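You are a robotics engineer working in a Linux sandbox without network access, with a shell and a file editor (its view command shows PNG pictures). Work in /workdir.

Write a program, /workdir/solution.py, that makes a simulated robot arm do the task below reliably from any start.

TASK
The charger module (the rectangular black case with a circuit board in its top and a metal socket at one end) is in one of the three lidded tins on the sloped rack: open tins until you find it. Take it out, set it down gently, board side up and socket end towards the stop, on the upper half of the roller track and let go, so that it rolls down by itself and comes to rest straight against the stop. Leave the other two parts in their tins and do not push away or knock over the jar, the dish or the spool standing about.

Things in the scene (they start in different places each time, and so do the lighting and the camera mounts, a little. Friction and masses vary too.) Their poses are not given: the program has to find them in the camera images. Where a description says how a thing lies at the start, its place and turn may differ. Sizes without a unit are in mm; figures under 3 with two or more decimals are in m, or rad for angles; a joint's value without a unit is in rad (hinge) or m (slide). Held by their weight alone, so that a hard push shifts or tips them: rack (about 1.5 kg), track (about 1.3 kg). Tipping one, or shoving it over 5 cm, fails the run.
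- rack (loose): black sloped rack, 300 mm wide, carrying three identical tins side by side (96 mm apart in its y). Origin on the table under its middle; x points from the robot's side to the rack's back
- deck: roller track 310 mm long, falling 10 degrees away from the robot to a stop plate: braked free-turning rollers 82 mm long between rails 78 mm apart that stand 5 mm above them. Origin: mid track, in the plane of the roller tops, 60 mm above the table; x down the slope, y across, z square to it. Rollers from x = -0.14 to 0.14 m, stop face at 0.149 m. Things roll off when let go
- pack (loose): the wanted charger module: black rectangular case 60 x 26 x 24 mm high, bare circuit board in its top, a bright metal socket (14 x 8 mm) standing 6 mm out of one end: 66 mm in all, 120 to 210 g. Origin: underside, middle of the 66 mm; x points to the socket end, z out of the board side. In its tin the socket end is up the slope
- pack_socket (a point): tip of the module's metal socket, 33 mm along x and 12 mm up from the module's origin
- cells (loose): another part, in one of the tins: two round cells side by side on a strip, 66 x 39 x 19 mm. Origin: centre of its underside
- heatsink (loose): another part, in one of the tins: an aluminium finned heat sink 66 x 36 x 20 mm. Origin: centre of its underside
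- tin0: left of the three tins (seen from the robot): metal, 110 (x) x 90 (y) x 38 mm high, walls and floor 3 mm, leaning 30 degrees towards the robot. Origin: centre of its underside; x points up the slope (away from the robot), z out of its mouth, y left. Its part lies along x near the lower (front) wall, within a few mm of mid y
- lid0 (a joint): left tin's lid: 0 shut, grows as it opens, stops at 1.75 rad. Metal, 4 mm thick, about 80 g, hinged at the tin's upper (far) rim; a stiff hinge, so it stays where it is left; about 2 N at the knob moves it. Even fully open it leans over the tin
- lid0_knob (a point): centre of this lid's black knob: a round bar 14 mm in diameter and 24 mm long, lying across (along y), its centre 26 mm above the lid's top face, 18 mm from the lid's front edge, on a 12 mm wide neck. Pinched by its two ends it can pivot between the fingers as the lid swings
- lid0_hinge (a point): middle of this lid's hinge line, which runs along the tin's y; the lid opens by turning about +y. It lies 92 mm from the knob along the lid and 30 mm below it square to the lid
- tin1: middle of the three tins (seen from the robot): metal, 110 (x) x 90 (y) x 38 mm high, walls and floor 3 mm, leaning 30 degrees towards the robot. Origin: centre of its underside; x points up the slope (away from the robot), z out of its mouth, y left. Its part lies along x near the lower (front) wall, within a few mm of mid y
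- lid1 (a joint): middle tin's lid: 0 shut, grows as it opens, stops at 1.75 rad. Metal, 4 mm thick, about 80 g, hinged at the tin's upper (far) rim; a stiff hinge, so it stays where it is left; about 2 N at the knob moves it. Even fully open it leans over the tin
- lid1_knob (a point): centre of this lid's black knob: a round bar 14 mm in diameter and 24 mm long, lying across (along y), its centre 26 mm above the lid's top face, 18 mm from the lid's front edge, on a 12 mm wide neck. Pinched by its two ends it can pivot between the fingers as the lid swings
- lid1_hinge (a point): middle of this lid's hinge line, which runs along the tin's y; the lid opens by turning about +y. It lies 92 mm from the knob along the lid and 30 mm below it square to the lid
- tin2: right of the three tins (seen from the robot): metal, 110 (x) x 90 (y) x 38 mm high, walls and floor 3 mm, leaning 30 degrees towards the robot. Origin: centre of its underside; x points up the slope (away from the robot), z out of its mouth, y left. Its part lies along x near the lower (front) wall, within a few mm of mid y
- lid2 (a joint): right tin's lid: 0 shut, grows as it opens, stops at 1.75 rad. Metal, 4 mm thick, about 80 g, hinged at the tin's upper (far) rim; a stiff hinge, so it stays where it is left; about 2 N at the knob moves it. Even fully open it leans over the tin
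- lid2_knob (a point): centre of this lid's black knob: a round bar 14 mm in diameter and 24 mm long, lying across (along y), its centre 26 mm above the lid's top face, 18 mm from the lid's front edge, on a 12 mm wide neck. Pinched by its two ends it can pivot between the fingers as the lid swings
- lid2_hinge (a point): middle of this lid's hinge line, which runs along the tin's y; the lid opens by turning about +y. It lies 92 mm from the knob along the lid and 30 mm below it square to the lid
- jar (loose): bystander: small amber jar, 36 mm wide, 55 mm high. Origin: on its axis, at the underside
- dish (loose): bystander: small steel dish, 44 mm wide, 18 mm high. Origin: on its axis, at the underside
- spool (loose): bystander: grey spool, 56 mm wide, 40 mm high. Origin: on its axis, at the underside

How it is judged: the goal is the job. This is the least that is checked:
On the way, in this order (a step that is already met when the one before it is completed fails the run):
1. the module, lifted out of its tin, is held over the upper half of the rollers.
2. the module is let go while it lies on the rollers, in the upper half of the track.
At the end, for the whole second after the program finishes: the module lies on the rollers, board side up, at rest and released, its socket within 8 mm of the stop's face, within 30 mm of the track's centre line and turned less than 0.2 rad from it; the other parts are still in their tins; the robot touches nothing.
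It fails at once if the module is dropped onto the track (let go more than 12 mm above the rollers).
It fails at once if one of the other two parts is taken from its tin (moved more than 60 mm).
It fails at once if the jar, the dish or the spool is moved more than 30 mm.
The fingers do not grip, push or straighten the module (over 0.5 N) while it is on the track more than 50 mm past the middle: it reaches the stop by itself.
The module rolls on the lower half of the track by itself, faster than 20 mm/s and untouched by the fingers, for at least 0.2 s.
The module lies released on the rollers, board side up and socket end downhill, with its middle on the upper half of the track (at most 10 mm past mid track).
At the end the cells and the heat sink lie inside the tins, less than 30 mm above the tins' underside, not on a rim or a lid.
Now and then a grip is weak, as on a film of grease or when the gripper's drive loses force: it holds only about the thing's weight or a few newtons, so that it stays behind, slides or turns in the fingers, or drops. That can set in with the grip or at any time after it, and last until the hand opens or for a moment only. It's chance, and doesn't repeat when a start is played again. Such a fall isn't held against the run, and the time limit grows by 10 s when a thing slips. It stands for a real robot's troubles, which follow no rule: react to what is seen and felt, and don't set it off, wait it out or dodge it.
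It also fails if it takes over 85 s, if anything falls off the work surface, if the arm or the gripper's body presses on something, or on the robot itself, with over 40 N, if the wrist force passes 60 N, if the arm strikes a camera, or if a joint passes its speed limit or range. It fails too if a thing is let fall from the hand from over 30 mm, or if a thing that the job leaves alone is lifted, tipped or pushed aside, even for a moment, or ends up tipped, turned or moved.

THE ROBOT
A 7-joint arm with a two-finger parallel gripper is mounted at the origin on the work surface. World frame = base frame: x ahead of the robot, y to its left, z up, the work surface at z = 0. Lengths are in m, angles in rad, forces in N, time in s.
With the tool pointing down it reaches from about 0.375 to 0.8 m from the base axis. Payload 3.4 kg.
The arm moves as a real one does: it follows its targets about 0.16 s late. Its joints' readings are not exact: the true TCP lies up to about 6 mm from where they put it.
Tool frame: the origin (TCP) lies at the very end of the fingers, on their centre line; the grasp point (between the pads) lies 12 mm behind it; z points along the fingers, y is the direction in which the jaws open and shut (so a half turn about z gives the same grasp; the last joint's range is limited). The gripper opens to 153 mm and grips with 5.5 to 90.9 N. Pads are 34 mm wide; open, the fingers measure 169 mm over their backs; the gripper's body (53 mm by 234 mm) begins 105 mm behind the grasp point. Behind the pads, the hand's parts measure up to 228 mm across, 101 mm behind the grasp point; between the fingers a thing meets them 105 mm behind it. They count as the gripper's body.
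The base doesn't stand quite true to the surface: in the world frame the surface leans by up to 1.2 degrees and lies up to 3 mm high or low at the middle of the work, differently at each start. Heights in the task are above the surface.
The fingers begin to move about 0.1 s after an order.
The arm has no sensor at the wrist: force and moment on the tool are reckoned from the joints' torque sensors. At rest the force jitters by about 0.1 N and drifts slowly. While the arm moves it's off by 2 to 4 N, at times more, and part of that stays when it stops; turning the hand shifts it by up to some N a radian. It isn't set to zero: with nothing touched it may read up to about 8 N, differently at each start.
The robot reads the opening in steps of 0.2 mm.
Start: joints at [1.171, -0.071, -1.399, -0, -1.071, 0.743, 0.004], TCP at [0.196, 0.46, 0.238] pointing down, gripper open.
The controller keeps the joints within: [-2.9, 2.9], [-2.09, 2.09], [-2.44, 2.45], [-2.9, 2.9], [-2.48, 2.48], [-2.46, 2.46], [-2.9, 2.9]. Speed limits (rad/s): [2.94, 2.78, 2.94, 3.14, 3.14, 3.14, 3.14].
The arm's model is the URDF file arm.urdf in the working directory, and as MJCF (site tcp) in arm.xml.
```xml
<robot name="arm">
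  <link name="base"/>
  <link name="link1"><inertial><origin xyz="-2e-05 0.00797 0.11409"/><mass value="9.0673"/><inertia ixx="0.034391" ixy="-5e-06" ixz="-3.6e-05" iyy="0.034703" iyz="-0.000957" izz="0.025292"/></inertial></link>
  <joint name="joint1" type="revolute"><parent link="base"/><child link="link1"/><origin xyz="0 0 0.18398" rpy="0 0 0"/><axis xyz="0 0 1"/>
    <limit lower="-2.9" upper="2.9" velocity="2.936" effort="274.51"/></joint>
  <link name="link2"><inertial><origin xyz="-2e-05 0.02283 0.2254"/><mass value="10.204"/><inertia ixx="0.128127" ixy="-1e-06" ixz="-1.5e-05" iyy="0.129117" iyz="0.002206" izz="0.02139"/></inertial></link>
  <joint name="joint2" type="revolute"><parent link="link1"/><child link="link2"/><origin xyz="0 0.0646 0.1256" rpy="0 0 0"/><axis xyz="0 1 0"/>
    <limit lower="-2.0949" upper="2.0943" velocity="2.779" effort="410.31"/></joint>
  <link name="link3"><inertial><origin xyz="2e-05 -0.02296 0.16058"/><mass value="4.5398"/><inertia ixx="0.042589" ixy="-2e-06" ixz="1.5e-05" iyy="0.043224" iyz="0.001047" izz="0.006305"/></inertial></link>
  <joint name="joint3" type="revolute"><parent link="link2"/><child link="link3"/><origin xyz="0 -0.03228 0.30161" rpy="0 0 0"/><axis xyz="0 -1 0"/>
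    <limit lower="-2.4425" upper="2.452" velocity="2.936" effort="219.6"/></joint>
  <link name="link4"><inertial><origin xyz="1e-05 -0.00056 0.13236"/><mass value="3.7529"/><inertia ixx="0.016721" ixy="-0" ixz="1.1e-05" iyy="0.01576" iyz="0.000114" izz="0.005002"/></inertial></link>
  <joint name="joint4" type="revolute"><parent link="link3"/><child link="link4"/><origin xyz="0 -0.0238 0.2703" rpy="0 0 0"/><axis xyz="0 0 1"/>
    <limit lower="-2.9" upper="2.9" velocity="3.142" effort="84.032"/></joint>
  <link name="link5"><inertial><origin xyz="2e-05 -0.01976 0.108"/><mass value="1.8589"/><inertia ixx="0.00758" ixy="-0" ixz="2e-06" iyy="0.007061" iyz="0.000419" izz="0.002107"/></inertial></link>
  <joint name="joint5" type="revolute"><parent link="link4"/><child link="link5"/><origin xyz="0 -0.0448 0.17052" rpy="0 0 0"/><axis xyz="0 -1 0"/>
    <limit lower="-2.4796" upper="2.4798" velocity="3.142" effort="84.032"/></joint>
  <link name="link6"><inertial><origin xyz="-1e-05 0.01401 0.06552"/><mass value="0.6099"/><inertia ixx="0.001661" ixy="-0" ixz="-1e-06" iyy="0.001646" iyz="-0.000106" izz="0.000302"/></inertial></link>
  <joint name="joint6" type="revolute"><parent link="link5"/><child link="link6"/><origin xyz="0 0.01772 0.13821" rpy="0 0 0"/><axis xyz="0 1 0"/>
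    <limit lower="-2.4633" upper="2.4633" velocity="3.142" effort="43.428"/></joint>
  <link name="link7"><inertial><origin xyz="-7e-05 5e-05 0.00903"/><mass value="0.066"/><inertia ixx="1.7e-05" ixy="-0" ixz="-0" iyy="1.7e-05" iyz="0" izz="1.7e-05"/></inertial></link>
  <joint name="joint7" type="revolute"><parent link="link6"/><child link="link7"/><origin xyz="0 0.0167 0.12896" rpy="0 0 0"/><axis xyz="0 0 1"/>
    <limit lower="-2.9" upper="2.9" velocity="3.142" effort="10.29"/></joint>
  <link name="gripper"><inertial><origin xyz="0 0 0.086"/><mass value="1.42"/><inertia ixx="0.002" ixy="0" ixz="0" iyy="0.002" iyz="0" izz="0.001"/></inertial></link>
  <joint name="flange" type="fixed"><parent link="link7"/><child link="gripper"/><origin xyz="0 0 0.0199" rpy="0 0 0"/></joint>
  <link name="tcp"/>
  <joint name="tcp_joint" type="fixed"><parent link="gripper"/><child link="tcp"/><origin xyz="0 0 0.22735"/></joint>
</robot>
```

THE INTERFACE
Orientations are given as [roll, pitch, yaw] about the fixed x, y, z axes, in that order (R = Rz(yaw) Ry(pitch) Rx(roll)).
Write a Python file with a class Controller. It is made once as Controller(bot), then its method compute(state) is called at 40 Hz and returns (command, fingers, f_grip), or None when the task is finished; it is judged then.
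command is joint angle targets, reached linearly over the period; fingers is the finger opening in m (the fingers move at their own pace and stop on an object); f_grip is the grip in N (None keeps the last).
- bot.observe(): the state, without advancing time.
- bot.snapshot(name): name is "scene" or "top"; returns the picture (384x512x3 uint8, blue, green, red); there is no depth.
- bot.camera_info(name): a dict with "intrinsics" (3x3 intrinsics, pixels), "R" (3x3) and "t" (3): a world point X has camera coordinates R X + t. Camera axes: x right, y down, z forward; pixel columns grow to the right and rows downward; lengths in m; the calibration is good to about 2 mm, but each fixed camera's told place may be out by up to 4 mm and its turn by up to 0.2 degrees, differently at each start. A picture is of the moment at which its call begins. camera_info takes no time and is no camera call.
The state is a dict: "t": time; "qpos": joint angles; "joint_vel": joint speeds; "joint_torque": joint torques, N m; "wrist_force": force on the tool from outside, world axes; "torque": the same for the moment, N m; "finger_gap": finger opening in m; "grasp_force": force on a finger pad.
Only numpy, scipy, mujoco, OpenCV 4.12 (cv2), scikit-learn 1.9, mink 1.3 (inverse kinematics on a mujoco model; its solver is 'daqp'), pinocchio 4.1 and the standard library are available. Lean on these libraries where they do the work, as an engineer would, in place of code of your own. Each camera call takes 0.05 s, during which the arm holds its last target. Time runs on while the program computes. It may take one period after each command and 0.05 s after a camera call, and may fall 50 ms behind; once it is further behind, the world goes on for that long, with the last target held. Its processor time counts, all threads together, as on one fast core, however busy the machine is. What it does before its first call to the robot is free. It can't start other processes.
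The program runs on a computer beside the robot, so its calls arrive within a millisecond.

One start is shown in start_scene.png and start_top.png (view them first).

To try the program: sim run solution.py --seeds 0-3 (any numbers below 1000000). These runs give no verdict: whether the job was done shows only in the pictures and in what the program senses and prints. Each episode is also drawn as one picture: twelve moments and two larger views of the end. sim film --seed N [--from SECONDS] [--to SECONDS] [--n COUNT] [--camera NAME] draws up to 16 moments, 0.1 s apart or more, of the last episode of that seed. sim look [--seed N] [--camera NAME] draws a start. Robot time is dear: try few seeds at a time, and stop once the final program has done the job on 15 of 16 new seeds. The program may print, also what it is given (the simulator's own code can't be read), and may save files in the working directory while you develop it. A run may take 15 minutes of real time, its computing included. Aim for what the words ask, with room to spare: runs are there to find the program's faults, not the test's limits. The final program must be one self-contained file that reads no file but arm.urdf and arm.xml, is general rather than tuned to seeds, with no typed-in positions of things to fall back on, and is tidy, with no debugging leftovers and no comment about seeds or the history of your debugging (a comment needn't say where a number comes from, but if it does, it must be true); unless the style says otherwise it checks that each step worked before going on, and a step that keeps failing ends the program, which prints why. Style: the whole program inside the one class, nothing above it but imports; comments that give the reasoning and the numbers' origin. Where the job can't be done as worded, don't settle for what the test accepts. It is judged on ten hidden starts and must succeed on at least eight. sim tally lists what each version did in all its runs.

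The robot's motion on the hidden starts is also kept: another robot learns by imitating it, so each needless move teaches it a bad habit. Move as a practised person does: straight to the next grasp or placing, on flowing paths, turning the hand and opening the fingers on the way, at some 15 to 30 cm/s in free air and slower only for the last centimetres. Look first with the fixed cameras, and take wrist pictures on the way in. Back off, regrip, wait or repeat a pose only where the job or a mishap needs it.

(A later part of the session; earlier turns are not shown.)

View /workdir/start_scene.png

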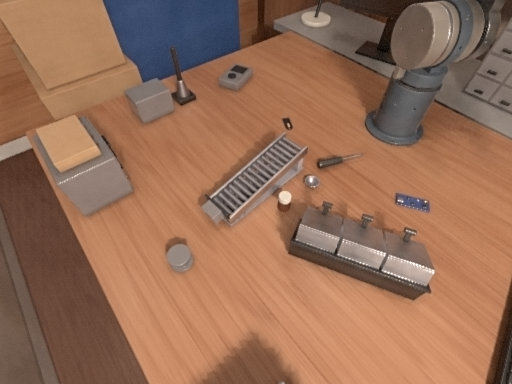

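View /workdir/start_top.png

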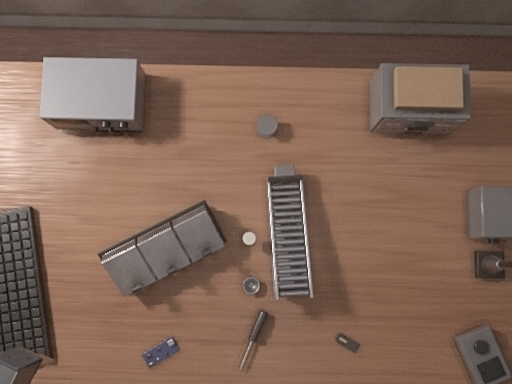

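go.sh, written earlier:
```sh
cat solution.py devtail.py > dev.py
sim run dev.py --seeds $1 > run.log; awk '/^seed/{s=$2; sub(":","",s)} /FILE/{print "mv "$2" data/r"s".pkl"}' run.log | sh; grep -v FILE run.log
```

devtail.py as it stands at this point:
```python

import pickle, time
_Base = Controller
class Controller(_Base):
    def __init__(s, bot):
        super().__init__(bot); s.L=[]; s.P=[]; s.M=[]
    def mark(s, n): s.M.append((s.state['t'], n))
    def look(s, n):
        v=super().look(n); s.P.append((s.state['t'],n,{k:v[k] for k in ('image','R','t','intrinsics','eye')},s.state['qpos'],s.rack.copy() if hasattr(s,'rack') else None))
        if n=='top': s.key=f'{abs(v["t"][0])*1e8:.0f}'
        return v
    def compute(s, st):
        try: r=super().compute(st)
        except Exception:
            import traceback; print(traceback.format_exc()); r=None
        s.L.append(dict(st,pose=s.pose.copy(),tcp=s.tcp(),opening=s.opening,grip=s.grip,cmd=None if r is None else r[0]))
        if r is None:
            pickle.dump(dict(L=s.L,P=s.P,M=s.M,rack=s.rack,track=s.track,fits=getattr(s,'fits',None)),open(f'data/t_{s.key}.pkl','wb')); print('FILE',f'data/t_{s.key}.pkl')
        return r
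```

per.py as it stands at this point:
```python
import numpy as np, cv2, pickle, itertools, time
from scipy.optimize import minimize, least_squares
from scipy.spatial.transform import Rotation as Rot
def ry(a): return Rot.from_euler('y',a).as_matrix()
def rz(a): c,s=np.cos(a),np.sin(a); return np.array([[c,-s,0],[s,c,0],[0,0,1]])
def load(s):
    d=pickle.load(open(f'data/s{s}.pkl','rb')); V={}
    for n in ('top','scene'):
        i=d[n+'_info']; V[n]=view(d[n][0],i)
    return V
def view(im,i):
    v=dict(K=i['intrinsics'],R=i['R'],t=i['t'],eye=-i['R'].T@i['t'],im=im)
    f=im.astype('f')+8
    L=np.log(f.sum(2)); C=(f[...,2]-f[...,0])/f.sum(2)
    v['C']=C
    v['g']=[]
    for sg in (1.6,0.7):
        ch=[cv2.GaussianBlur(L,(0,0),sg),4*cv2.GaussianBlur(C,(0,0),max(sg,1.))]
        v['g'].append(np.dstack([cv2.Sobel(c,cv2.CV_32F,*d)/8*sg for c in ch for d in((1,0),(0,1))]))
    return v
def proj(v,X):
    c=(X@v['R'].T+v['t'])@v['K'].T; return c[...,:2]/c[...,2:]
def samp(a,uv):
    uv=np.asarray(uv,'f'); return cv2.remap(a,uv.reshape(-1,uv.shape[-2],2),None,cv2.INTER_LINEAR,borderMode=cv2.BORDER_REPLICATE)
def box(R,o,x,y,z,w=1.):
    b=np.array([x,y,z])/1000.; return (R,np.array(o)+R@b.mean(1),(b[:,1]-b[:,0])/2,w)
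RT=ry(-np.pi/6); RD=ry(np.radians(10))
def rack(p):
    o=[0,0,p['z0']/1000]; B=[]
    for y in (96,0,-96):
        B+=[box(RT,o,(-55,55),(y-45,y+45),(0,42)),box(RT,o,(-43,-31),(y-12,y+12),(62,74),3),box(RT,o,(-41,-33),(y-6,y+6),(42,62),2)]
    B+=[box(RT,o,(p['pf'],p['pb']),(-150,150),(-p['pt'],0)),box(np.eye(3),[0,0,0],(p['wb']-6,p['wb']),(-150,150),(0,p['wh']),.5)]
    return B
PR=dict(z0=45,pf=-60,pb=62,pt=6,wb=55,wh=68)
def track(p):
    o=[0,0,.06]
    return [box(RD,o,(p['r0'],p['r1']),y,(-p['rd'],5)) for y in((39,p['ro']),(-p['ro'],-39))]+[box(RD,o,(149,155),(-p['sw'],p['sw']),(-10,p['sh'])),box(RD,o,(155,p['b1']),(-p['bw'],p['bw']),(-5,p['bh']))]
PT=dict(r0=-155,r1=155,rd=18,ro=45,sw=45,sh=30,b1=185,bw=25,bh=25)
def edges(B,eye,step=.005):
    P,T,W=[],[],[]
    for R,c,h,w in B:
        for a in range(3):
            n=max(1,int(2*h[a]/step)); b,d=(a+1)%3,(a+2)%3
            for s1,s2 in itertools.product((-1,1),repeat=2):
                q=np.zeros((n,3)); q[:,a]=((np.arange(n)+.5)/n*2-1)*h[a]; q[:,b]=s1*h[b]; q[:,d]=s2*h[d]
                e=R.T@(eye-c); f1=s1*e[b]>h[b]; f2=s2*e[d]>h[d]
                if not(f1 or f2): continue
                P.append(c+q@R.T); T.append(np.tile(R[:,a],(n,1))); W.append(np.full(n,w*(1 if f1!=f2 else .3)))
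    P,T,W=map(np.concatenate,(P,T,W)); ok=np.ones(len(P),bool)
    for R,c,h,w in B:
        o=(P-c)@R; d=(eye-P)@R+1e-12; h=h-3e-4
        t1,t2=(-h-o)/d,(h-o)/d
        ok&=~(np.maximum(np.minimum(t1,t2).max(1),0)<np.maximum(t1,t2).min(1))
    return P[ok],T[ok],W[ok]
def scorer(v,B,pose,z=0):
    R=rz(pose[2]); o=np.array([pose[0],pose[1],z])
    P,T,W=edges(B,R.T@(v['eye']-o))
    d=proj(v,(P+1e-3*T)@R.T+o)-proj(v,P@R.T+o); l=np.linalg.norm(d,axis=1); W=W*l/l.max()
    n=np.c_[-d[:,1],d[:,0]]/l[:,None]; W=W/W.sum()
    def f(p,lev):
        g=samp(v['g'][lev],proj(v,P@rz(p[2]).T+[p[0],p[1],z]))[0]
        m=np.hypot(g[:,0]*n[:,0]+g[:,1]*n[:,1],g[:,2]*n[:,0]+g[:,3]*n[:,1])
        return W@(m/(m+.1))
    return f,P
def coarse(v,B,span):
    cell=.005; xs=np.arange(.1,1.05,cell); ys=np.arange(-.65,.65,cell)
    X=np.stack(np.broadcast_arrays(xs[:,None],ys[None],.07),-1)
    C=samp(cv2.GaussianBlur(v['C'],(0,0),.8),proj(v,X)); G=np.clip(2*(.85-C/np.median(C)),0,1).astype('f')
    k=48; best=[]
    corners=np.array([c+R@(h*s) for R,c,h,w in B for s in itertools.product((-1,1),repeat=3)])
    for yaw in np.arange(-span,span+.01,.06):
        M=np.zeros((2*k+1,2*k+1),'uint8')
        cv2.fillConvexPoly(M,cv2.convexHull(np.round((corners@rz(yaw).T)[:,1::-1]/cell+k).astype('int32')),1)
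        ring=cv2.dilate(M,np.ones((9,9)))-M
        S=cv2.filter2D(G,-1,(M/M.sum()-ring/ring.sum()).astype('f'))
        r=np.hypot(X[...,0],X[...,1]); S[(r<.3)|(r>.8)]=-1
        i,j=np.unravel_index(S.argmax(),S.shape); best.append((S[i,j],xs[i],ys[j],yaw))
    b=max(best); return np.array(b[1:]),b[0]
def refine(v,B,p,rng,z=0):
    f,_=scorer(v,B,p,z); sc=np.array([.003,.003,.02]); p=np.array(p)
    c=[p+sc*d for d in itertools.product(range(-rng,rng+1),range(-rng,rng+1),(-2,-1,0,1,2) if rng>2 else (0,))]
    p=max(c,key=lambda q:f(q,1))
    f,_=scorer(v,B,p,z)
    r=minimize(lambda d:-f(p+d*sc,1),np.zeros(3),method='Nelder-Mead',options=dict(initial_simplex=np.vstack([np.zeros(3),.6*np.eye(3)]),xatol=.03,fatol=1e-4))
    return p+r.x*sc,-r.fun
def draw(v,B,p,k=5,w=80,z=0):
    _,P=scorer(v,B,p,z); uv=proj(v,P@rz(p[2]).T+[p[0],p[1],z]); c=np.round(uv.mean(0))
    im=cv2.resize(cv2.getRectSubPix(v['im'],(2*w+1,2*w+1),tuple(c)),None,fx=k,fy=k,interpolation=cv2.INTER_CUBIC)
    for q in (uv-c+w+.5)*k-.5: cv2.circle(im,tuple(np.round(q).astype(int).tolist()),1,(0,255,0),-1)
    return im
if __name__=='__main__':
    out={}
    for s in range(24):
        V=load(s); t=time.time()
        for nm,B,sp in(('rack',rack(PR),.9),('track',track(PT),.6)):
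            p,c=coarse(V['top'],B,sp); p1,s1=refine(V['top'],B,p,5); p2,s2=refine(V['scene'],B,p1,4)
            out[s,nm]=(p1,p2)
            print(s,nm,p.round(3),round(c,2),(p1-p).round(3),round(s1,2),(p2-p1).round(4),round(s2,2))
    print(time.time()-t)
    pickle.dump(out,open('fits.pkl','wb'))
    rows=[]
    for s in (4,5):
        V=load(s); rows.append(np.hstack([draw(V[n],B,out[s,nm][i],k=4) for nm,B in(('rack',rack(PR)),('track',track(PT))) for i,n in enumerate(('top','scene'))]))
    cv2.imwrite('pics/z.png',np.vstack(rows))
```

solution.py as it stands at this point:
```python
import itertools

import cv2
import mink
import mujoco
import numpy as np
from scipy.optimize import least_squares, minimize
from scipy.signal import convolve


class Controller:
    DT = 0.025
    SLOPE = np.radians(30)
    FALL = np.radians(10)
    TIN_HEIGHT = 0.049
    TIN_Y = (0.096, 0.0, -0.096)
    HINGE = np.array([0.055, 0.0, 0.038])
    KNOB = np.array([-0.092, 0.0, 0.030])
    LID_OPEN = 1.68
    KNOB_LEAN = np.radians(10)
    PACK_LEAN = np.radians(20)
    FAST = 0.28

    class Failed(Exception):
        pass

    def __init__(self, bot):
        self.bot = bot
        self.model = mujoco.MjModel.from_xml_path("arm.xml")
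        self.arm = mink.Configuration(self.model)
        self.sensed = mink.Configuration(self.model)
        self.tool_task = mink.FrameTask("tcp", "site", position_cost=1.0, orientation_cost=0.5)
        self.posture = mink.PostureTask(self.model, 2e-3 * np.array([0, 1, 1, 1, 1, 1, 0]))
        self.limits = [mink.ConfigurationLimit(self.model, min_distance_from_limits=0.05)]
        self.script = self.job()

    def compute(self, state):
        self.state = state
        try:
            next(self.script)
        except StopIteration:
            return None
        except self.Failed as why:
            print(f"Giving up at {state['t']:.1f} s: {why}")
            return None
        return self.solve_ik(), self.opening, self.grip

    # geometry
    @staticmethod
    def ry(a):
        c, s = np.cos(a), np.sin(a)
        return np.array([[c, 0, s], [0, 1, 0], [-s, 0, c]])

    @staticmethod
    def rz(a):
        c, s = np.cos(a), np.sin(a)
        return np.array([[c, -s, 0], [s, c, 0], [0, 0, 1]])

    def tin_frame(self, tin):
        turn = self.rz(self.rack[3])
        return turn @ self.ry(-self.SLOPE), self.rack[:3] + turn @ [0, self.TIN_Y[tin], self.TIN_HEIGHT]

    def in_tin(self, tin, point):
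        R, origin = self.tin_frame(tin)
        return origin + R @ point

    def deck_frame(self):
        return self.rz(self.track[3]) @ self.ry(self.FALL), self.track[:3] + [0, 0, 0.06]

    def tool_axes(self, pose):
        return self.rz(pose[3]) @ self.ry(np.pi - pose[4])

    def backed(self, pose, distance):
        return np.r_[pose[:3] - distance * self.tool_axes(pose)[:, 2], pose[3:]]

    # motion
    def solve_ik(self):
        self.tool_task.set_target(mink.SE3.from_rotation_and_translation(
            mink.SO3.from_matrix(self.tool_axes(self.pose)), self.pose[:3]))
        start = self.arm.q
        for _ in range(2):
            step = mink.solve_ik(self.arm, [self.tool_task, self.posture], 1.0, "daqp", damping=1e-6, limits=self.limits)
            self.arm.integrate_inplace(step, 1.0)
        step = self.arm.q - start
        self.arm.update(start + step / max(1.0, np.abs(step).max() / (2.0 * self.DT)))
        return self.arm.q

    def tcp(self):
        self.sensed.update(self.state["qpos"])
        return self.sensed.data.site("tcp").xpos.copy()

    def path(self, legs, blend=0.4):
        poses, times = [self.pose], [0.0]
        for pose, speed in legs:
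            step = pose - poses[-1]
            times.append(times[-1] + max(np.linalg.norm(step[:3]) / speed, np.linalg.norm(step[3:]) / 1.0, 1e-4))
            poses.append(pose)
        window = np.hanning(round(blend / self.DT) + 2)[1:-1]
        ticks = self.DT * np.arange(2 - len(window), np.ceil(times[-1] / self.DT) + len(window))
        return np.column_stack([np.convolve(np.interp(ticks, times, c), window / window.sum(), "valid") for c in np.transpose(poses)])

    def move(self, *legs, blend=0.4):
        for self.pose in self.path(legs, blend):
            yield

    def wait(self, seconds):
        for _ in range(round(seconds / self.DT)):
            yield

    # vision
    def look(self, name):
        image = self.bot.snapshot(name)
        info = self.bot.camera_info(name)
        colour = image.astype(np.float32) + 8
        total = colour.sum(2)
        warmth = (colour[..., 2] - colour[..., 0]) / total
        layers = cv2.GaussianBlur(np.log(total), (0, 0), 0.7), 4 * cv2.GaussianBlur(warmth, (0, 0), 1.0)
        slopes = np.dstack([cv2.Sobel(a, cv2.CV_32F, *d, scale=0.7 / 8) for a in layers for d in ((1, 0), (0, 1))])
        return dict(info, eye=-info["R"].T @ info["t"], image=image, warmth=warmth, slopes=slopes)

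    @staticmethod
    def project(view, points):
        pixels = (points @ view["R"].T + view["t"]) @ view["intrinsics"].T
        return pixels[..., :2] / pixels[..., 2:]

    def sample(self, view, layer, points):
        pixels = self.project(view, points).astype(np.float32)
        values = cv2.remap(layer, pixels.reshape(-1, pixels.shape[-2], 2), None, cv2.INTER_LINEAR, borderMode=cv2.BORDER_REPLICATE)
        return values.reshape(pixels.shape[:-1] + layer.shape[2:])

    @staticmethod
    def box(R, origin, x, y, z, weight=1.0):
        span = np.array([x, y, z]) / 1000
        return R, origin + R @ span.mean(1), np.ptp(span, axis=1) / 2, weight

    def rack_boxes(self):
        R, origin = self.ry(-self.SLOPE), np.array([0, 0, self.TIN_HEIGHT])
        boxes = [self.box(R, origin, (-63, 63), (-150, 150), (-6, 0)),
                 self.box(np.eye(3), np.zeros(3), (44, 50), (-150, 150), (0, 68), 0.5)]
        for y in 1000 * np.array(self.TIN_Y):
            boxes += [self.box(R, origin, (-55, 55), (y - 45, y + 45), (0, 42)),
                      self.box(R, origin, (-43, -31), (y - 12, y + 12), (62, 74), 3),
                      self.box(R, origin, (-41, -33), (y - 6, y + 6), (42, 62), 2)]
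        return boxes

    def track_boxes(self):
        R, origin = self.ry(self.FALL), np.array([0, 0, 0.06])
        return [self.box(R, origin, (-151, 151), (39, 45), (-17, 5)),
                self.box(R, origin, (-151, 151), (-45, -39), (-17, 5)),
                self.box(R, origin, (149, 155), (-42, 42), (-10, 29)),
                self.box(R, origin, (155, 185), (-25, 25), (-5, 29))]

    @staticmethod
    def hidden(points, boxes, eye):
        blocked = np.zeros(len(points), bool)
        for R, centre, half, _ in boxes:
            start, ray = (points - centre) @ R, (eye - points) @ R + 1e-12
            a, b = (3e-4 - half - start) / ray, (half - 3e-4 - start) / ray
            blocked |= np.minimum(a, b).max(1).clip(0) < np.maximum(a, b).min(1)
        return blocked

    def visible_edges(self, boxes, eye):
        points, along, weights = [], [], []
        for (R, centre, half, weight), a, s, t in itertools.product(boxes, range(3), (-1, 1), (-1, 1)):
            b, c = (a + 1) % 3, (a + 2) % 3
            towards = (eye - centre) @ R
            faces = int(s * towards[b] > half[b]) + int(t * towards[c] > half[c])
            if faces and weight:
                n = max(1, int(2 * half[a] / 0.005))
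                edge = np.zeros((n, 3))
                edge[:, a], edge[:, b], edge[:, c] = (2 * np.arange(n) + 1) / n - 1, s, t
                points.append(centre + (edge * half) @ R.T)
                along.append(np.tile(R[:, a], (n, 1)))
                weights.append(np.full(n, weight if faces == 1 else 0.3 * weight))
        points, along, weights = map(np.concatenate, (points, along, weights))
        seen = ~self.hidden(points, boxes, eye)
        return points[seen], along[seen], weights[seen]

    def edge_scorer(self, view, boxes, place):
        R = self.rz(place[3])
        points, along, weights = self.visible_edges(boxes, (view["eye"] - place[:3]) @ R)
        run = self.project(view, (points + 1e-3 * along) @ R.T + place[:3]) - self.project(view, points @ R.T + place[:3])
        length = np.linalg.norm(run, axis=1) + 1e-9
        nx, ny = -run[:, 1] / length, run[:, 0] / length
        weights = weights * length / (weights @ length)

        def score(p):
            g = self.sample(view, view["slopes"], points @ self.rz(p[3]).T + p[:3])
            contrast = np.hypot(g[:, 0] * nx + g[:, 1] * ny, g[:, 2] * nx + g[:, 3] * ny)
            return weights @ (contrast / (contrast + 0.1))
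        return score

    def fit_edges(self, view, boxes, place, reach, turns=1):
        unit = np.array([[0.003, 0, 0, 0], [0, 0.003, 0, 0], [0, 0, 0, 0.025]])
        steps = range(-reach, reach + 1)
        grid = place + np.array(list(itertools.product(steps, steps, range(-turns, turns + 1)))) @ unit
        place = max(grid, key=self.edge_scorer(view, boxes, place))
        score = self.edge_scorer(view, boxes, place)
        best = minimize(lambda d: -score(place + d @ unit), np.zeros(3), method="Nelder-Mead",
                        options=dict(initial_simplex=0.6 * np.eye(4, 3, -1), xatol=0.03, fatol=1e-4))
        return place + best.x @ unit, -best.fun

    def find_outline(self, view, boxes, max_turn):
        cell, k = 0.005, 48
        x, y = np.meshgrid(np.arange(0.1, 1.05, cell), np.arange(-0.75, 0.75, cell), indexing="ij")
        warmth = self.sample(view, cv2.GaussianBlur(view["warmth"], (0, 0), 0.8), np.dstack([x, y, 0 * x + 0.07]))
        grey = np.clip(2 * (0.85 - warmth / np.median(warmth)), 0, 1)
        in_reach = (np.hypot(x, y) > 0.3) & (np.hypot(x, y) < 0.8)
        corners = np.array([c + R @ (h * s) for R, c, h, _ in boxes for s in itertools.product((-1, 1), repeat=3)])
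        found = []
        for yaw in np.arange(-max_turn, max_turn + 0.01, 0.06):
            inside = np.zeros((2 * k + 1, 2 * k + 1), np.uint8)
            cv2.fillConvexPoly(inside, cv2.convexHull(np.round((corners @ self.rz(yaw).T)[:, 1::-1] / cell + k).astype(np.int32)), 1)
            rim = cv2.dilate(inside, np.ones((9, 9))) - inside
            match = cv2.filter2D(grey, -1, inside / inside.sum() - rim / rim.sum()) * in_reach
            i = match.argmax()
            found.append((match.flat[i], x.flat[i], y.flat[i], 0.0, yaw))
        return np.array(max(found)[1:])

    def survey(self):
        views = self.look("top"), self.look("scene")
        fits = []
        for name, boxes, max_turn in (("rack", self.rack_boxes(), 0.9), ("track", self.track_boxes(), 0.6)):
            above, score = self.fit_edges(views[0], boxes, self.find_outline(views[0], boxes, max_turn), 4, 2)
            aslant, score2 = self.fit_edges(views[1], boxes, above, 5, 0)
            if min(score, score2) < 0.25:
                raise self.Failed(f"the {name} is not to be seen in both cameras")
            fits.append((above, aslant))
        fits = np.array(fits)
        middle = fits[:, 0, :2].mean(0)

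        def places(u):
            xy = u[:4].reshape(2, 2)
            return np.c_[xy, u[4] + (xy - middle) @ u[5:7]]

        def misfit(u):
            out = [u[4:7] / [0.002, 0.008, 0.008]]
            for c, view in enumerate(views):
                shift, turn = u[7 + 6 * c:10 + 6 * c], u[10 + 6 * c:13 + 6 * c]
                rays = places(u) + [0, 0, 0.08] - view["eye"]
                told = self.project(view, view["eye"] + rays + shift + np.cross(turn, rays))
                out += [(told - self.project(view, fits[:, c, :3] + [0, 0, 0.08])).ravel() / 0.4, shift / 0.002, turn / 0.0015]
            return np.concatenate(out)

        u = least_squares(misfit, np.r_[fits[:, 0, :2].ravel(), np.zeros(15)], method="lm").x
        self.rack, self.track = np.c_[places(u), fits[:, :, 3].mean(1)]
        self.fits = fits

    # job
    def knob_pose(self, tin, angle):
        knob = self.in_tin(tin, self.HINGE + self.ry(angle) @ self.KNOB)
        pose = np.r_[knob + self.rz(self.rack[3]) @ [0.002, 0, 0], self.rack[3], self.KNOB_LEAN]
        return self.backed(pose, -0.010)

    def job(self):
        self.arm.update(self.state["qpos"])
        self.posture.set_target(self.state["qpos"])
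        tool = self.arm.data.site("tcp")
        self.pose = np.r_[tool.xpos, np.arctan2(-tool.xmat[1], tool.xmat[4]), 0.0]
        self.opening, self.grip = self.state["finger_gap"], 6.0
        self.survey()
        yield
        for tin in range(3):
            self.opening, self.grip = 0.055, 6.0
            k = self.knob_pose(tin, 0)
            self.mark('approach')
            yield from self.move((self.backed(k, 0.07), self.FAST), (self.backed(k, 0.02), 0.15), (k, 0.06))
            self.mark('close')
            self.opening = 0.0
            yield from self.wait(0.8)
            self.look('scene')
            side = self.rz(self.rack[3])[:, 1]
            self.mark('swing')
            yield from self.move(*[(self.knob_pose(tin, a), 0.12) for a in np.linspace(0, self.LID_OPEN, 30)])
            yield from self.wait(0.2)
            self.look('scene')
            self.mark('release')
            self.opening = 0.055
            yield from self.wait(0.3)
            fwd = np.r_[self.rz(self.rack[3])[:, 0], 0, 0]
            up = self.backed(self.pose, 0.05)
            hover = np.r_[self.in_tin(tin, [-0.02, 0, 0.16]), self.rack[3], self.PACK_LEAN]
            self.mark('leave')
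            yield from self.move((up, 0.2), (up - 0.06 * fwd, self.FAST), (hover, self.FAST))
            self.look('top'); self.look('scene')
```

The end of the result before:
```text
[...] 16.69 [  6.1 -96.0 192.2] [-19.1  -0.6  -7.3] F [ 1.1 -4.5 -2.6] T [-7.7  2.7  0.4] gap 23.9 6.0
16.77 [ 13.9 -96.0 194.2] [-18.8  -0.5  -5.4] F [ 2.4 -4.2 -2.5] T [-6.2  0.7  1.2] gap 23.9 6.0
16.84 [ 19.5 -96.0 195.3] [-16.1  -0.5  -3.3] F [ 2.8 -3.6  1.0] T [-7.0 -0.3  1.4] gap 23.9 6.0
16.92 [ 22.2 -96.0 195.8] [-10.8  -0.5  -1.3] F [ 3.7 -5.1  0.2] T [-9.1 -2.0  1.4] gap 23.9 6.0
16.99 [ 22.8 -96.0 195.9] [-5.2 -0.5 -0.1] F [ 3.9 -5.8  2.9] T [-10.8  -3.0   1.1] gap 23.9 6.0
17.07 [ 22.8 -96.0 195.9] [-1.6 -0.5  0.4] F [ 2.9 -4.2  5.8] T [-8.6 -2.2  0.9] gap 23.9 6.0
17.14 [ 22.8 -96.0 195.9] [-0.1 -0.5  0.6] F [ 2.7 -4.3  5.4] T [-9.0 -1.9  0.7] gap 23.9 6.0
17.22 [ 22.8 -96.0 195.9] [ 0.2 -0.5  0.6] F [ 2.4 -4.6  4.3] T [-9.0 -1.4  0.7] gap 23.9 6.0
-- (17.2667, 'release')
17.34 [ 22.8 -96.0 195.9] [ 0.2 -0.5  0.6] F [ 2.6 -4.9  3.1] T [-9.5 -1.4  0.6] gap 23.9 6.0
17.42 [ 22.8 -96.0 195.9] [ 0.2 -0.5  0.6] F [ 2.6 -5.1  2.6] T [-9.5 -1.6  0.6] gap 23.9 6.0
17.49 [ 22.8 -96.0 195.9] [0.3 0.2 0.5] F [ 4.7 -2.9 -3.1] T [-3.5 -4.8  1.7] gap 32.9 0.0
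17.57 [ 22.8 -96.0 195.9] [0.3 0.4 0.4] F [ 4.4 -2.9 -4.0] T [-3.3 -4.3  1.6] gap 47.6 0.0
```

```bash
cd /workdir; python - <<'E'
import pickle,numpy as np,cv2
from solution import Controller
np.set_printoptions(linewidth=220,suppress=True,precision=0)
d=pickle.load(open('data/r0.pkl','rb'))
class B:
    def snapshot(s,n): return s.v['image']
    def camera_info(s,n): return s.v
b=B(); c=Controller(b); b.v=[p for p in d['P'] if p[1]=='top'][-1][2]; v=c.look('top'); c.rack=np.array([.536,.107,0,-.215])
x,y=np.meshgrid(np.arange(20,-64,-3),np.arange(24,-25,-3),indexing='ij'); R,o=c.tin_frame(1)
W=c.sample(v,v['warmth'],np.dstack([x,y,0*x+27])/1e3@R.T+o); print(np.c_[x[:,0],W*100].astype(int))
F=pickle.load(open('fits.pkl','rb'))
for s in range(24):
    c.rack=np.insert(F[s,'rack'][0],2,0); c.track=np.insert(F[s,'track'][0],2,0); Rd,od=c.deck_frame()
    pts=np.array([c.in_tin(t,c.HINGE+c.ry(1.68)@[-a,y,0]) for t in range(3) for a in np.linspace(0,.11,12) for y in np.linspace(-.045,.045,7)])
    out=[]
    for px in(-.11,-.09,-.07,-.05,-.03):
        p=np.r_[od+Rd@[px,0,.011],c.track[3],-.35]; q=(pts-p[:3])@c.tool_axes(p)
        e=abs(q-[0,0,-.163])-[.0265,.117,.05]; out.append((np.linalg.norm(e.clip(0),axis=1)+e.max(1).clip(None,0)).min()*1e3)
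    print(s,np.array(out),((od+Rd@[-.07,0,0]-c.rack[:3])@c.rz(c.rack[3]))[:2]*1e3)
E
```

```text
[[ 20  13  11  10   8   7  12   9  11  14  15  15  15  15  15  15  15  15]
 [ 17  13  11  10   8   8  12   9  11  14  15  15  15  15  15  15  15  15]
 [ 14  13  12  12  10   9  14  11  12  14  15  15  15  15  15  15  15  14]
 [ 11  13  13  14  12  13  15  12  13  14  15  15  15  14  14  14  14  14]
 [  8  13  12  13  12  12  12  11  12  13  14  14  14  13  14  13  13  13]
 [  5  12  11  11  10   9   9  10  10  11  12  12  12  12  12  12  12  11]
 [  2   9   8   8   7   5   6   6   7   7   8   9   9   8   9   9   9   8]
 [ -1   5   4   4   3   2   2   2   2   3   4   4   5   5   5   5   6   5]
 [ -4   4   3   3   2   0   0  -1   0   0   1   2   3   3   4   4   5   4]
 [ -7   4   3   2   0  -2  -4  -5  -5  -2  -1   0   1   2   3   3   3   3]
 [-10   2   2   1  -1  -5  -7  -9  -8  -5  -3  -2  -1   0   1   2   2   2]
 [-13   2   1   0  -2  -5  -9 -12 -11  -9  -5  -3  -3   0   1   1   2   2]
 [-16   1   1   0  -3  -6 -10 -13 -12 -10  -8  -5  -4  -1   0   1   1   2]
 [-19   2   1   0  -4  -7 -10 -13 -12 -12 -10  -7  -6  -1   0   1   1   2]
 [-22   1   1   0  -4  -8 -11 -13 -13 -13 -13  -9  -7  -2   0   1   2   2]
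 [-25   2   1   0  -4  -8 -11 -13 -13 -15 -15 -10  -7  -2   0   1   1   2]
 [-28   2   1   0  -3  -8 -11 -13 -14 -14 -14 -10  -7  -2   0   1   2   2]
 [-31   2   1   0  -4  -7 -10 -12 -14 -13 -12  -9  -7  -2   0   1   1   2]
 [-34   2   1   0  -5  -7 -10 -12 -13 -13 -12 -10  -8  -2   0   1   1   2]
 [-37   2   1   0  -4  -6  -9 -14 -14 -13 -11  -9  -7  -2   0   1   2   2]
 [-40   2   1   0  -3  -6  -9 -14 -15 -13  -8  -5  -7  -1   0   1   1   2]
 [-43   1   1   0  -2  -5  -8 -10 -13 -10  -5  -3  -5  -1   0   1   1   2]
 [-46   2   1   0  -1  -4  -7  -9 -10  -9  -5  -3  -3   0   0   1   1   2]
 [-49   2   1   1   0  -3  -6  -9  -9  -9  -7  -5  -2   0   1   1   2   2]
 [-52   2   2   1   0   0  -3  -5  -5  -5  -4  -2   0   1   1   2   2   2]
 [-55   3   3   3   2   1   0   0   0   0   0   1   2   3   3   3   3   3]
 [-58   5   4   5   4   3   3   3   2   2   2   3   4   4   4   4   4   4]
 [-61   7   7   7   7   6   6   6   5   5   6   6   6   6   6   6   6   6]]
0 [ 9.  9. 11. 24. 40.] [  19. -264.]
1 [226. 227. 229. 233. 238.] [181. 433.]
2 [233. 242. 251. 261. 272.] [ 158. -450.]
3 [-14.  -5.   7.  22.  38.] [ -9. 243.]
4 [381. 378. 377. 377. 377.] [-329. -534.]
5 [200. 200. 200. 202. 205.] [-81. 451.]
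6 [-6. -6. -1. 14. 30.] [ -15. -253.]
7 [289. 289. 289. 289. 290.] [-278.  453.]
8 [140. 137. 136. 136. 136.] [-123. -381.]
9 [ 93.  95. 101. 109. 118.] [-77. 343.]
10 [232. 223. 216. 210. 206.] [-108. -484.]
11 [35. 28. 28. 28. 29.] [-115. -261.]
12 [109. 102.  98.  96.  94.] [-53. 369.]
13 [210. 209. 209. 209. 210.] [  5. 469.]
14 [158. 154. 151. 151. 152.] [ 85. 405.]
15 [230. 231. 233. 237. 242.] [ 186. -434.]
16 [67. 57. 52. 49. 48.] [-43. 326.]
17 [185. 176. 168. 163. 160.] [-215. -375.]
18 [107. 106. 106. 107. 107.] [-18. 368.]
19 [ 83.  96. 110. 124. 139.] [ 35. 330.]
20 [266. 266. 266. 266. 267.] [-191.  484.]
21 [225. 225. 228. 231. 236.] [-100. -473.]
22 [111. 108. 106. 106. 106.] [-13. 374.]
23 [254. 254. 254. 254. 254.] [-150. -490.]
```

```bash
cd /workdir; python - <<'E'
s=open('solution.py').read()
s=s[:s.index('    # job\n')]
s=s.replace("""        self.state = state
        try:""","""        self.state = state
        self.forces = self.forces[-19:] + [state["wrist_force"]]
        try:""").replace("        self.script = self.job()","        self.forces = []\n        self.lids = [0.0, 0.0, 0.0]\n        self.script = self.job()")
s=s.replace("""    def move(self, *legs, blend=0.4):
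        for self.pose in self.path(legs, blend):
            yield
""","""    def move(self, *legs, blend=0.4, until=None):
        for self.pose in self.path(legs, blend):
            yield
            if until and until():
                self.pose = np.r_[self.tcp(), self.pose[3:]]
                return True
        return False

    def bumped(self, goal, force=6.0):
        axis = self.tool_axes(goal)[:, 2]
        return np.linalg.norm(self.tcp() - goal[:3]) < 0.04 and (np.median(self.forces, 0) - self.forces[-1]) @ axis > force
""")
s=s.replace("""        for y in 1000 * np.array(self.TIN_Y):
            boxes += [self.box(R, origin, (-55, 55), (y - 45, y + 45), (0, 42)),
                      self.box(R, origin, (-43, -31), (y - 12, y + 12), (62, 74), 3),
                      self.box(R, origin, (-41, -33), (y - 6, y + 6), (42, 62), 2)]
        return boxes
""","""        for y, angle in zip(self.TIN_Y, self.lids):
            middle = origin + [0, y, 0]
            if angle:
                boxes += [self.box(R, middle, (-55, 55), (-45, 45), (0, 38))]
            else:
                boxes += [self.box(R, middle, (-55, 55), (-45, 45), (0, 42))]
            boxes += self.lid_boxes(y, angle)[0 if angle else 1:]
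        return boxes

    def lid_boxes(self, y, angle):
        R, hinge = self.ry(angle - self.SLOPE), self.ry(-self.SLOPE) @ self.HINGE + [0, y, self.TIN_HEIGHT]
        return [self.box(R, hinge, (-110, 0), (-45, 45), (0, 4)),
                self.box(R, hinge, (-98, -86), (-12, 12), (24, 36), 3),
                self.box(R, hinge, (-96, -88), (-6, 6), (4, 24), 2)]
""")
s=s.replace("        self.fits = fits\n","        self.rack_seen, self.track_seen = fits[:, 0].copy()\n        self.fits = fits\n")
s+='''    def hand_boxes(self, pose, gap):
        R, half = self.tool_axes(pose), 500 * gap
        return [self.box(R, pose[:3], (-27, 27), (-117, 117), (-230, -113)),
                self.box(R, pose[:3], (-17, 17), (half, half + 8), (-113, 0)),
                self.box(R, pose[:3], (-17, 17), (-half - 8, -half), (-113, 0))]

    def placed(self, boxes, place):
        turn = self.rz(place[3])
        return [(turn @ R, place[:3] + turn @ c, h, w) for R, c, h, w in boxes]

    @staticmethod
    def surface_points(boxes):
        points = []
        for R, centre, half, _ in boxes:
            grid = np.stack(np.meshgrid(*[np.linspace(-1, 1, 2 + int(h / 0.007)) for h in half]), -1).reshape(-1, 3)
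            points.append(centre + (grid[np.abs(grid).max(1) == 1] * half) @ R.T)
        return np.concatenate(points)

    @staticmethod
    def clearance(boxes, points):
        gaps = [np.abs((points - centre) @ R) - half for R, centre, half, _ in boxes]
        return min((np.linalg.norm(g.clip(0), axis=1) + g.max(1).clip(None, 0)).min() for g in gaps)

    def lid_points(self):
        return self.surface_points(self.placed([b for y, a in zip(self.TIN_Y, self.lids) for b in self.lid_boxes(y, a)], self.rack))

    def find_board(self, view, R, origin, x_range, y_range):
        cell = 0.002
        x, y = np.meshgrid(np.arange(*x_range, cell), np.arange(*y_range, cell), indexing="ij")
        points = np.dstack([x, y, 0 * x + 0.024]) @ R.T + origin
        blue = self.sample(view, cv2.GaussianBlur(view["warmth"], (0, 0), 0.7), points) < -0.035
        blue[blue] = ~self.hidden(points[blue], self.hand_boxes(self.pose, self.state["finger_gap"]), view["eye"])
        blue = cv2.morphologyEx(blue.astype(np.uint8), cv2.MORPH_CLOSE, np.ones((3, 3)))
        count, labels, stats, _ = cv2.connectedComponentsWithStats(blue)
        if count < 2 or stats[1:, cv2.CC_STAT_AREA].max() * cell ** 2 < 2.5e-4:
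            return None
        return np.c_[x.ravel(), y.ravel()][labels.ravel() == 1 + stats[1:, cv2.CC_STAT_AREA].argmax()]

    def look_in_tin(self, tin):
        view = self.look("top")
        y = self.TIN_Y[tin]
        angles = np.arange(0, 1.76, 0.035)
        self.lids[tin] = max(angles, key=lambda a: self.edge_scorer(view, self.lid_boxes(y, a), self.rack_seen)(self.rack_seen))
        seen, _ = self.fit_edges(view, self.rack_boxes(), self.rack_seen, 1, 0)
        self.mark(f'lid {self.lids[tin]:.2f} moved {(seen-self.rack_seen).round(4)}')
        self.rack_seen = seen
        R, origin = self.tin_frame(tin, seen)
        board = self.find_board(view, R, origin + 0.003 * R[:, 2], (-0.06, 0.055), (-0.044, 0.045))
        if board is None:
            return None
        self.mark(f'board {len(board)} {board.min(0).round(3)} {board.max(0).round(3)} {board.mean(0).round(4)}')
        return np.array([max(board[:, 0].min(), -0.052) + 0.031, board[:, 1].mean()])

    # job
    def knob_pose(self, tin, angle):
        knob = self.in_tin(tin, self.HINGE + self.ry(angle) @ self.KNOB)
        pose = np.r_[knob + self.rz(self.rack[3]) @ [0.002, 0, 0], self.rack[3], self.KNOB_LEAN]
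        return self.backed(pose, -0.010)

    def holds(self, width):
        return abs(self.state["finger_gap"] - width) < 0.004

    def pinch_knob(self):
        side = self.rz(self.rack[3])[:, 1]
        while self.state["grasp_force"] < 0.3 and self.state["finger_gap"] > 0.019:
            self.opening = max(0.0, self.opening - 0.03 * self.DT)
            yield
        gap = self.state["finger_gap"]
        if gap > 0.0255:
            self.opening = gap + 0.001
            before = np.median(self.forces[-8:-1], 0)
            yield from self.wait(0.05)
            push = (np.mean(self.forces[-2:], 0) - before) @ side
            shift = np.sign(push) * (gap - 0.024) / 2 * side
            self.mark(f'centre {push:.1f} {shift@side:.4f}')
            self.rack[:3] += shift
            yield from self.move((self.pose + np.r_[shift, 0, 0], 0.05), blend=0.1)
            while self.opening > 0.022:
                self.opening -= 0.04 * self.DT
                yield
        self.opening = 0.0
        yield from self.wait(0.1)
        return self.state["finger_gap"] > 0.019

    def let_go(self, opening):
        gap, self.opening = self.state["finger_gap"], opening
        for _ in range(20):
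            if self.state["finger_gap"] > min(gap + 0.003, opening - 0.001):
                return
            yield
        raise self.Failed("the fingers do not open")

    def lookout(self, tin):
        return np.r_[self.in_tin(tin, [-0.02, 0, 0.15]), self.rack[3], self.PACK_LEAN]

    def open_lid(self, tin, opening):
        self.opening, self.grip = opening, 7.0
        start = self.lids[tin]
        knob = self.knob_pose(tin, start)
        self.mark('approach')
        if (yield from self.move((self.backed(knob, 0.06), self.FAST), (self.backed(knob, 0.015), 0.16), (knob, 0.06), blend=0.35, until=lambda: self.bumped(knob))):
            self.mark('BUMP')
        self.mark('close')
        if (yield from self.pinch_knob()):
            self.mark('swing')
            arc = [(self.knob_pose(tin, a), 0.14) for a in np.linspace(start, self.LID_OPEN, 30)]
            if (yield from self.move(*arc, until=lambda: self.state["finger_gap"] < 0.019)):
                self.mark('LOST KNOB')
        self.mark('release')
        yield from self.let_go(0.044)
        up = self.backed(self.pose, 0.05)
        ahead = np.r_[self.rz(self.rack[3])[:, 0], 0, 0]
        self.mark('leave')
        yield from self.move((up, 0.2), (up - 0.055 * ahead, self.FAST), (self.lookout(tin), self.FAST), blend=0.35)

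    def pick(self, tin, spot):
        R, _ = self.tin_frame(tin)
        grasp = np.r_[self.in_tin(tin, [spot[0] - 0.001, spot[1], 0.013]), self.rack[3], self.PACK_LEAN]
        out = np.r_[R[:, 2], 0, 0]
        self.opening, self.grip = 0.05, 25.0
        self.mark('pick')
        if (yield from self.move((grasp + 0.06 * out, 0.22), (grasp + 0.012 * out, 0.14), (grasp, 0.04), blend=0.35, until=lambda: self.bumped(grasp))):
            self.mark('BUMP')
        self.mark('grip')
        while self.opening > 0.02:
            self.opening -= 0.08 * self.DT
            yield
        self.opening = 0.0
        yield from self.wait(0.2)
        return [(self.pose + 0.04 * out, 0.14), (self.pose + 0.11 * out, 0.25)]

    def deliver(self, legs):
        R, origin = self.deck_frame()
        lids = self.lid_points()
        lean = self.PACK_LEAN - self.SLOPE - self.FALL
        up = np.r_[R[:, 2], 0, 0]
        spots = [np.r_[origin + R @ [x, 0, 0.010], self.track[3], lean] for x in (-0.07, -0.085, -0.055, -0.1, -0.04, -0.025)]
        spot = max(spots, key=lambda p: min(0.03, self.clearance(self.hand_boxes(p, 0.04), lids)))
        above = spot + 0.06 * up
        self.mark('carry')
        if (yield from self.move(*legs, (above, self.FAST), (spot + 0.02 * up, 0.14), (spot + 0.008 * up, 0.05), (spot - 0.012 * up, 0.015),
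                                 until=lambda: self.bumped(spot, 3.0) or not self.holds(0.026))):
            self.mark('touch %.1f' % (1e3 * (self.pose - spot) @ up))
        yield from self.wait(0.15)
        self.mark('letgo')
        yield from self.let_go(0.042)
        away = self.pose + 0.09 * up
        away[4] = 0
        yield from self.move((self.pose + 0.03 * up, 0.15), (away, 0.25))
        for _ in range(4):
            self.look('top'); self.look('scene')
            yield from self.wait(0.3)

    def job(self):
        self.arm.update(self.state["qpos"])
        self.posture.set_target(self.state["qpos"])
        tool = self.arm.data.site("tcp")
        self.pose = np.r_[tool.xpos, np.arctan2(-tool.xmat[1], tool.xmat[4]), 0.0]
        self.opening, self.grip = self.state["finger_gap"], 6.0
        self.survey()
        yield
        for tin in range(3):
            yield from self.open_lid(tin, 0.038 if tin else 0.048)
            spot = self.look_in_tin(tin)
            if spot is not None:
                break
        legs = yield from self.pick(tin, spot)
        yield from self.deliver(legs)
'''
s=s.replace('''    def tin_frame(self, tin):
        turn = self.rz(self.rack[3])
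        return turn @ self.ry(-self.SLOPE), self.rack[:3] + turn''','''    def tin_frame(self, tin, rack=None):
        rack = self.rack if rack is None else rack
        turn = self.rz(rack[3])
        return turn @ self.ry(-self.SLOPE), rack[:3] + turn''')
open('solution.py','w').write(s)
E
sed -i "s/def mark(s, n): s.M.append((s.state\['t'\], n))/def mark(s, n):\n        s.M.append((s.state['t'], n))\n        if ' ' in n or n.isupper(): print('%.2f'%s.state['t'],n)/" devtail.py
sh go.sh 0-2
```

```text
seed 0: ran (20.68 s, 0.33 s of it while the program computed)
  peaks (forces smoothed over 0.04 s; joint_speed as a share of its limit): {'wrist_N': 14.95, 'joint_speed': 0.43}
  printed:
    3.33 centre -3.1 -0.0039
    6.68 lid 1.65 moved [ 0.0002 -0.0004  0.     -0.009 ]
    8.56 centre 3.9 0.0016
    11.76 lid 1.68 moved [ 0.0009  0.0008  0.     -0.005 ]
    11.76 board 293 [-0.052 -0.01 ] [-0.002  0.016] [-0.0268  0.0036]
    16.56 touch 3.0
seed 1: ran (17.17 s, 0.3 s of it while the program computed)
  peaks (forces smoothed over 0.04 s; joint_speed as a share of its limit): {'wrist_N': 14.45, 'joint_speed': 0.48}
  printed:
    4.44 centre -3.1 -0.0017
    7.64 lid 1.68 moved [ 0.0005  0.0001  0.     -0.0034]
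    7.64 board 187 [-0.05 -0.01] [-0.016  0.014] [-0.0325  0.003 ]
    13.05 touch 1.5
seed 2: stopped at 0.10 s: the program stopped with an error, or used up its computing time (0.1 s)
  peaks (forces smoothed over 0.04 s; joint_speed as a share of its limit): {'wrist_N': 0.02, 'joint_speed': 0.0}
  printed:
    Traceback (most recent call last):
      File "/workdir/dev.py", line 458, in compute
    AttributeError: 'Controller' object has no attribute 'rack'
    Giving up at 0.0 s: the rack is not to be seen in both cameras
seed 0 drawn, picture: /workdir/pics/film_30_0.png
seed 1 drawn, picture: /workdir/pics/film_30_1.png
3 run
sh: line 3: syntax error near unexpected token `('
sh: line 3: `mv print('FILE',f'data/t_{s.key}.pkl') data/r2.pkl'
```

```bash
cd /workdir; sed -i 's#/FILE/{#/^ *FILE/{#' go.sh; sed -i "s/rack=s.rack,track=s.track/rack=getattr(s,'rack',None),track=getattr(s,'track',None)/" devtail.py; ls data | grep -v '^s'; cat > off.py <<'E'
import pickle,numpy as np,time,cv2,sys,os
from solution import Controller
np.set_printoptions(linewidth=220,suppress=True,precision=4)
class B:
    def snapshot(s,n): return s.d[n][s.k]
    def camera_info(s,n): return s.d[n+'_info']
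class C(Controller):
    def fit_edges(s,*a):
        r=super().fit_edges(*a); s.S.append(round(r[1],2)); return r
F=pickle.load(open('fits.pkl','rb'))
for s in range(24):
  for k in (0,1):
    b=B(); b.d=pickle.load(open(f'data/s{s}.pkl','rb')); b.k=k; c=C(b); c.S=[]
    try:
        c.survey(); e=np.array([c.fits[i,j][[0,1,3]]-F[s,n][j] for i,n in enumerate(('rack','track')) for j in (0,1)])
        if k==0 or abs(e[:,:2]).max()>.007: print(s,k,np.array(c.S),abs(e).max(0),c.rack)
    except Exception as e: print(s,k,e,c.S)
E
python off.py
```

View /workdir/pics/film_30_1.png

```text
r0.pkl
r1.pkl
0 0 [0.48 0.38 0.6  0.45] [0.0027 0.0009 0.0013] [ 0.5291  0.1018  0.0025 -0.2104]
1 0 [0.52 0.46 0.6  0.55] [0.0026 0.0039 0.0028] [ 0.5015 -0.2122 -0.001   0.3929]
2 0 the rack is not to be seen in both cameras [np.float64(0.23), np.float64(0.21)]
2 1 the rack is not to be seen in both cameras [np.float64(0.24), np.float64(0.21)]
3 0 [0.5  0.42 0.55 0.5 ] [0.0021 0.0026 0.0021] [ 0.59   -0.1135 -0.0023 -0.0356]
4 0 [0.46 0.43 0.54 0.45] [0.0023 0.0011 0.0027] [0.5895 0.3035 0.0019 0.3484]
5 0 [0.53 0.38 0.6  0.57] [0.0025 0.0027 0.006 ] [ 0.506  -0.1835 -0.0023 -0.3626]
6 0 [0.47 0.41 0.56 0.42] [0.0018 0.0008 0.0022] [ 0.6205  0.1325 -0.0002 -0.1909]
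7 0 [0.52 0.39 0.52 0.57] [0.0013 0.0025 0.003 ] [ 0.5194 -0.2226 -0.0019 -0.4782]
8 0 [0.49 0.4  0.55 0.45] [0.0025 0.0009 0.0024] [ 0.5866  0.1257 -0.0004  0.0973]
9 0 [0.54 0.39 0.64 0.54] [0.0028 0.0033 0.0037] [ 0.5652 -0.1394  0.0001 -0.2368]
10 0 [0.42 0.43 0.59 0.42] [0.0048 0.0008 0.0009] [ 0.5817  0.2041  0.0023 -0.0375]
11 0 [0.48 0.44 0.61 0.44] [0.0026 0.0012 0.0018] [ 0.529  0.153 -0.001  0.173]
12 0 [0.55 0.36 0.61 0.46] [0.0025 0.0033 0.0039] [ 0.5747 -0.1729 -0.0003  0.0604]
13 0 [0.46 0.42 0.57 0.48] [0.0031 0.0034 0.0014] [ 0.4927 -0.2362 -0.0006 -0.0576]
14 0 [0.48 0.39 0.6  0.53] [0.0069 0.0027 0.0009] [ 0.619  -0.082   0.0003  0.6213]
15 0 [0.4  0.42 0.54 0.43] [0.0028 0.0034 0.0265] [ 0.5449  0.1915  0.0013 -0.4886]
16 0 [0.54 0.48 0.64 0.47] [0.0022 0.0032 0.0027] [ 0.5996 -0.1617 -0.001   0.4183]
17 0 [0.45 0.46 0.52 0.47] [0.0023 0.0008 0.0013] [0.5802 0.2348 0.001  0.3079]
18 0 [0.5  0.39 0.62 0.52] [0.002  0.0032 0.0025] [ 0.6243 -0.1437 -0.0013  0.158 ]
19 0 [0.51 0.44 0.57 0.53] [0.0032 0.0027 0.003 ] [ 0.47   -0.1787 -0.0008 -0.1845]
20 0 [0.43 0.4  0.61 0.57] [0.002  0.0038 0.0024] [ 0.5356 -0.3151  0.0011 -0.1803]
21 0 [0.4  0.47 0.52 0.46] [0.0021 0.0067 0.0066] [0.5828 0.2487 0.003  0.1385]
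22 0 [0.51 0.41 0.49 0.48] [0.0019 0.0032 0.0018] [ 0.6127 -0.1485 -0.0005  0.3732]
23 0 [0.53 0.45 0.52 0.43] [0.0021 0.0007 0.003 ] [ 0.6224  0.2219 -0.0002  0.1198]
```

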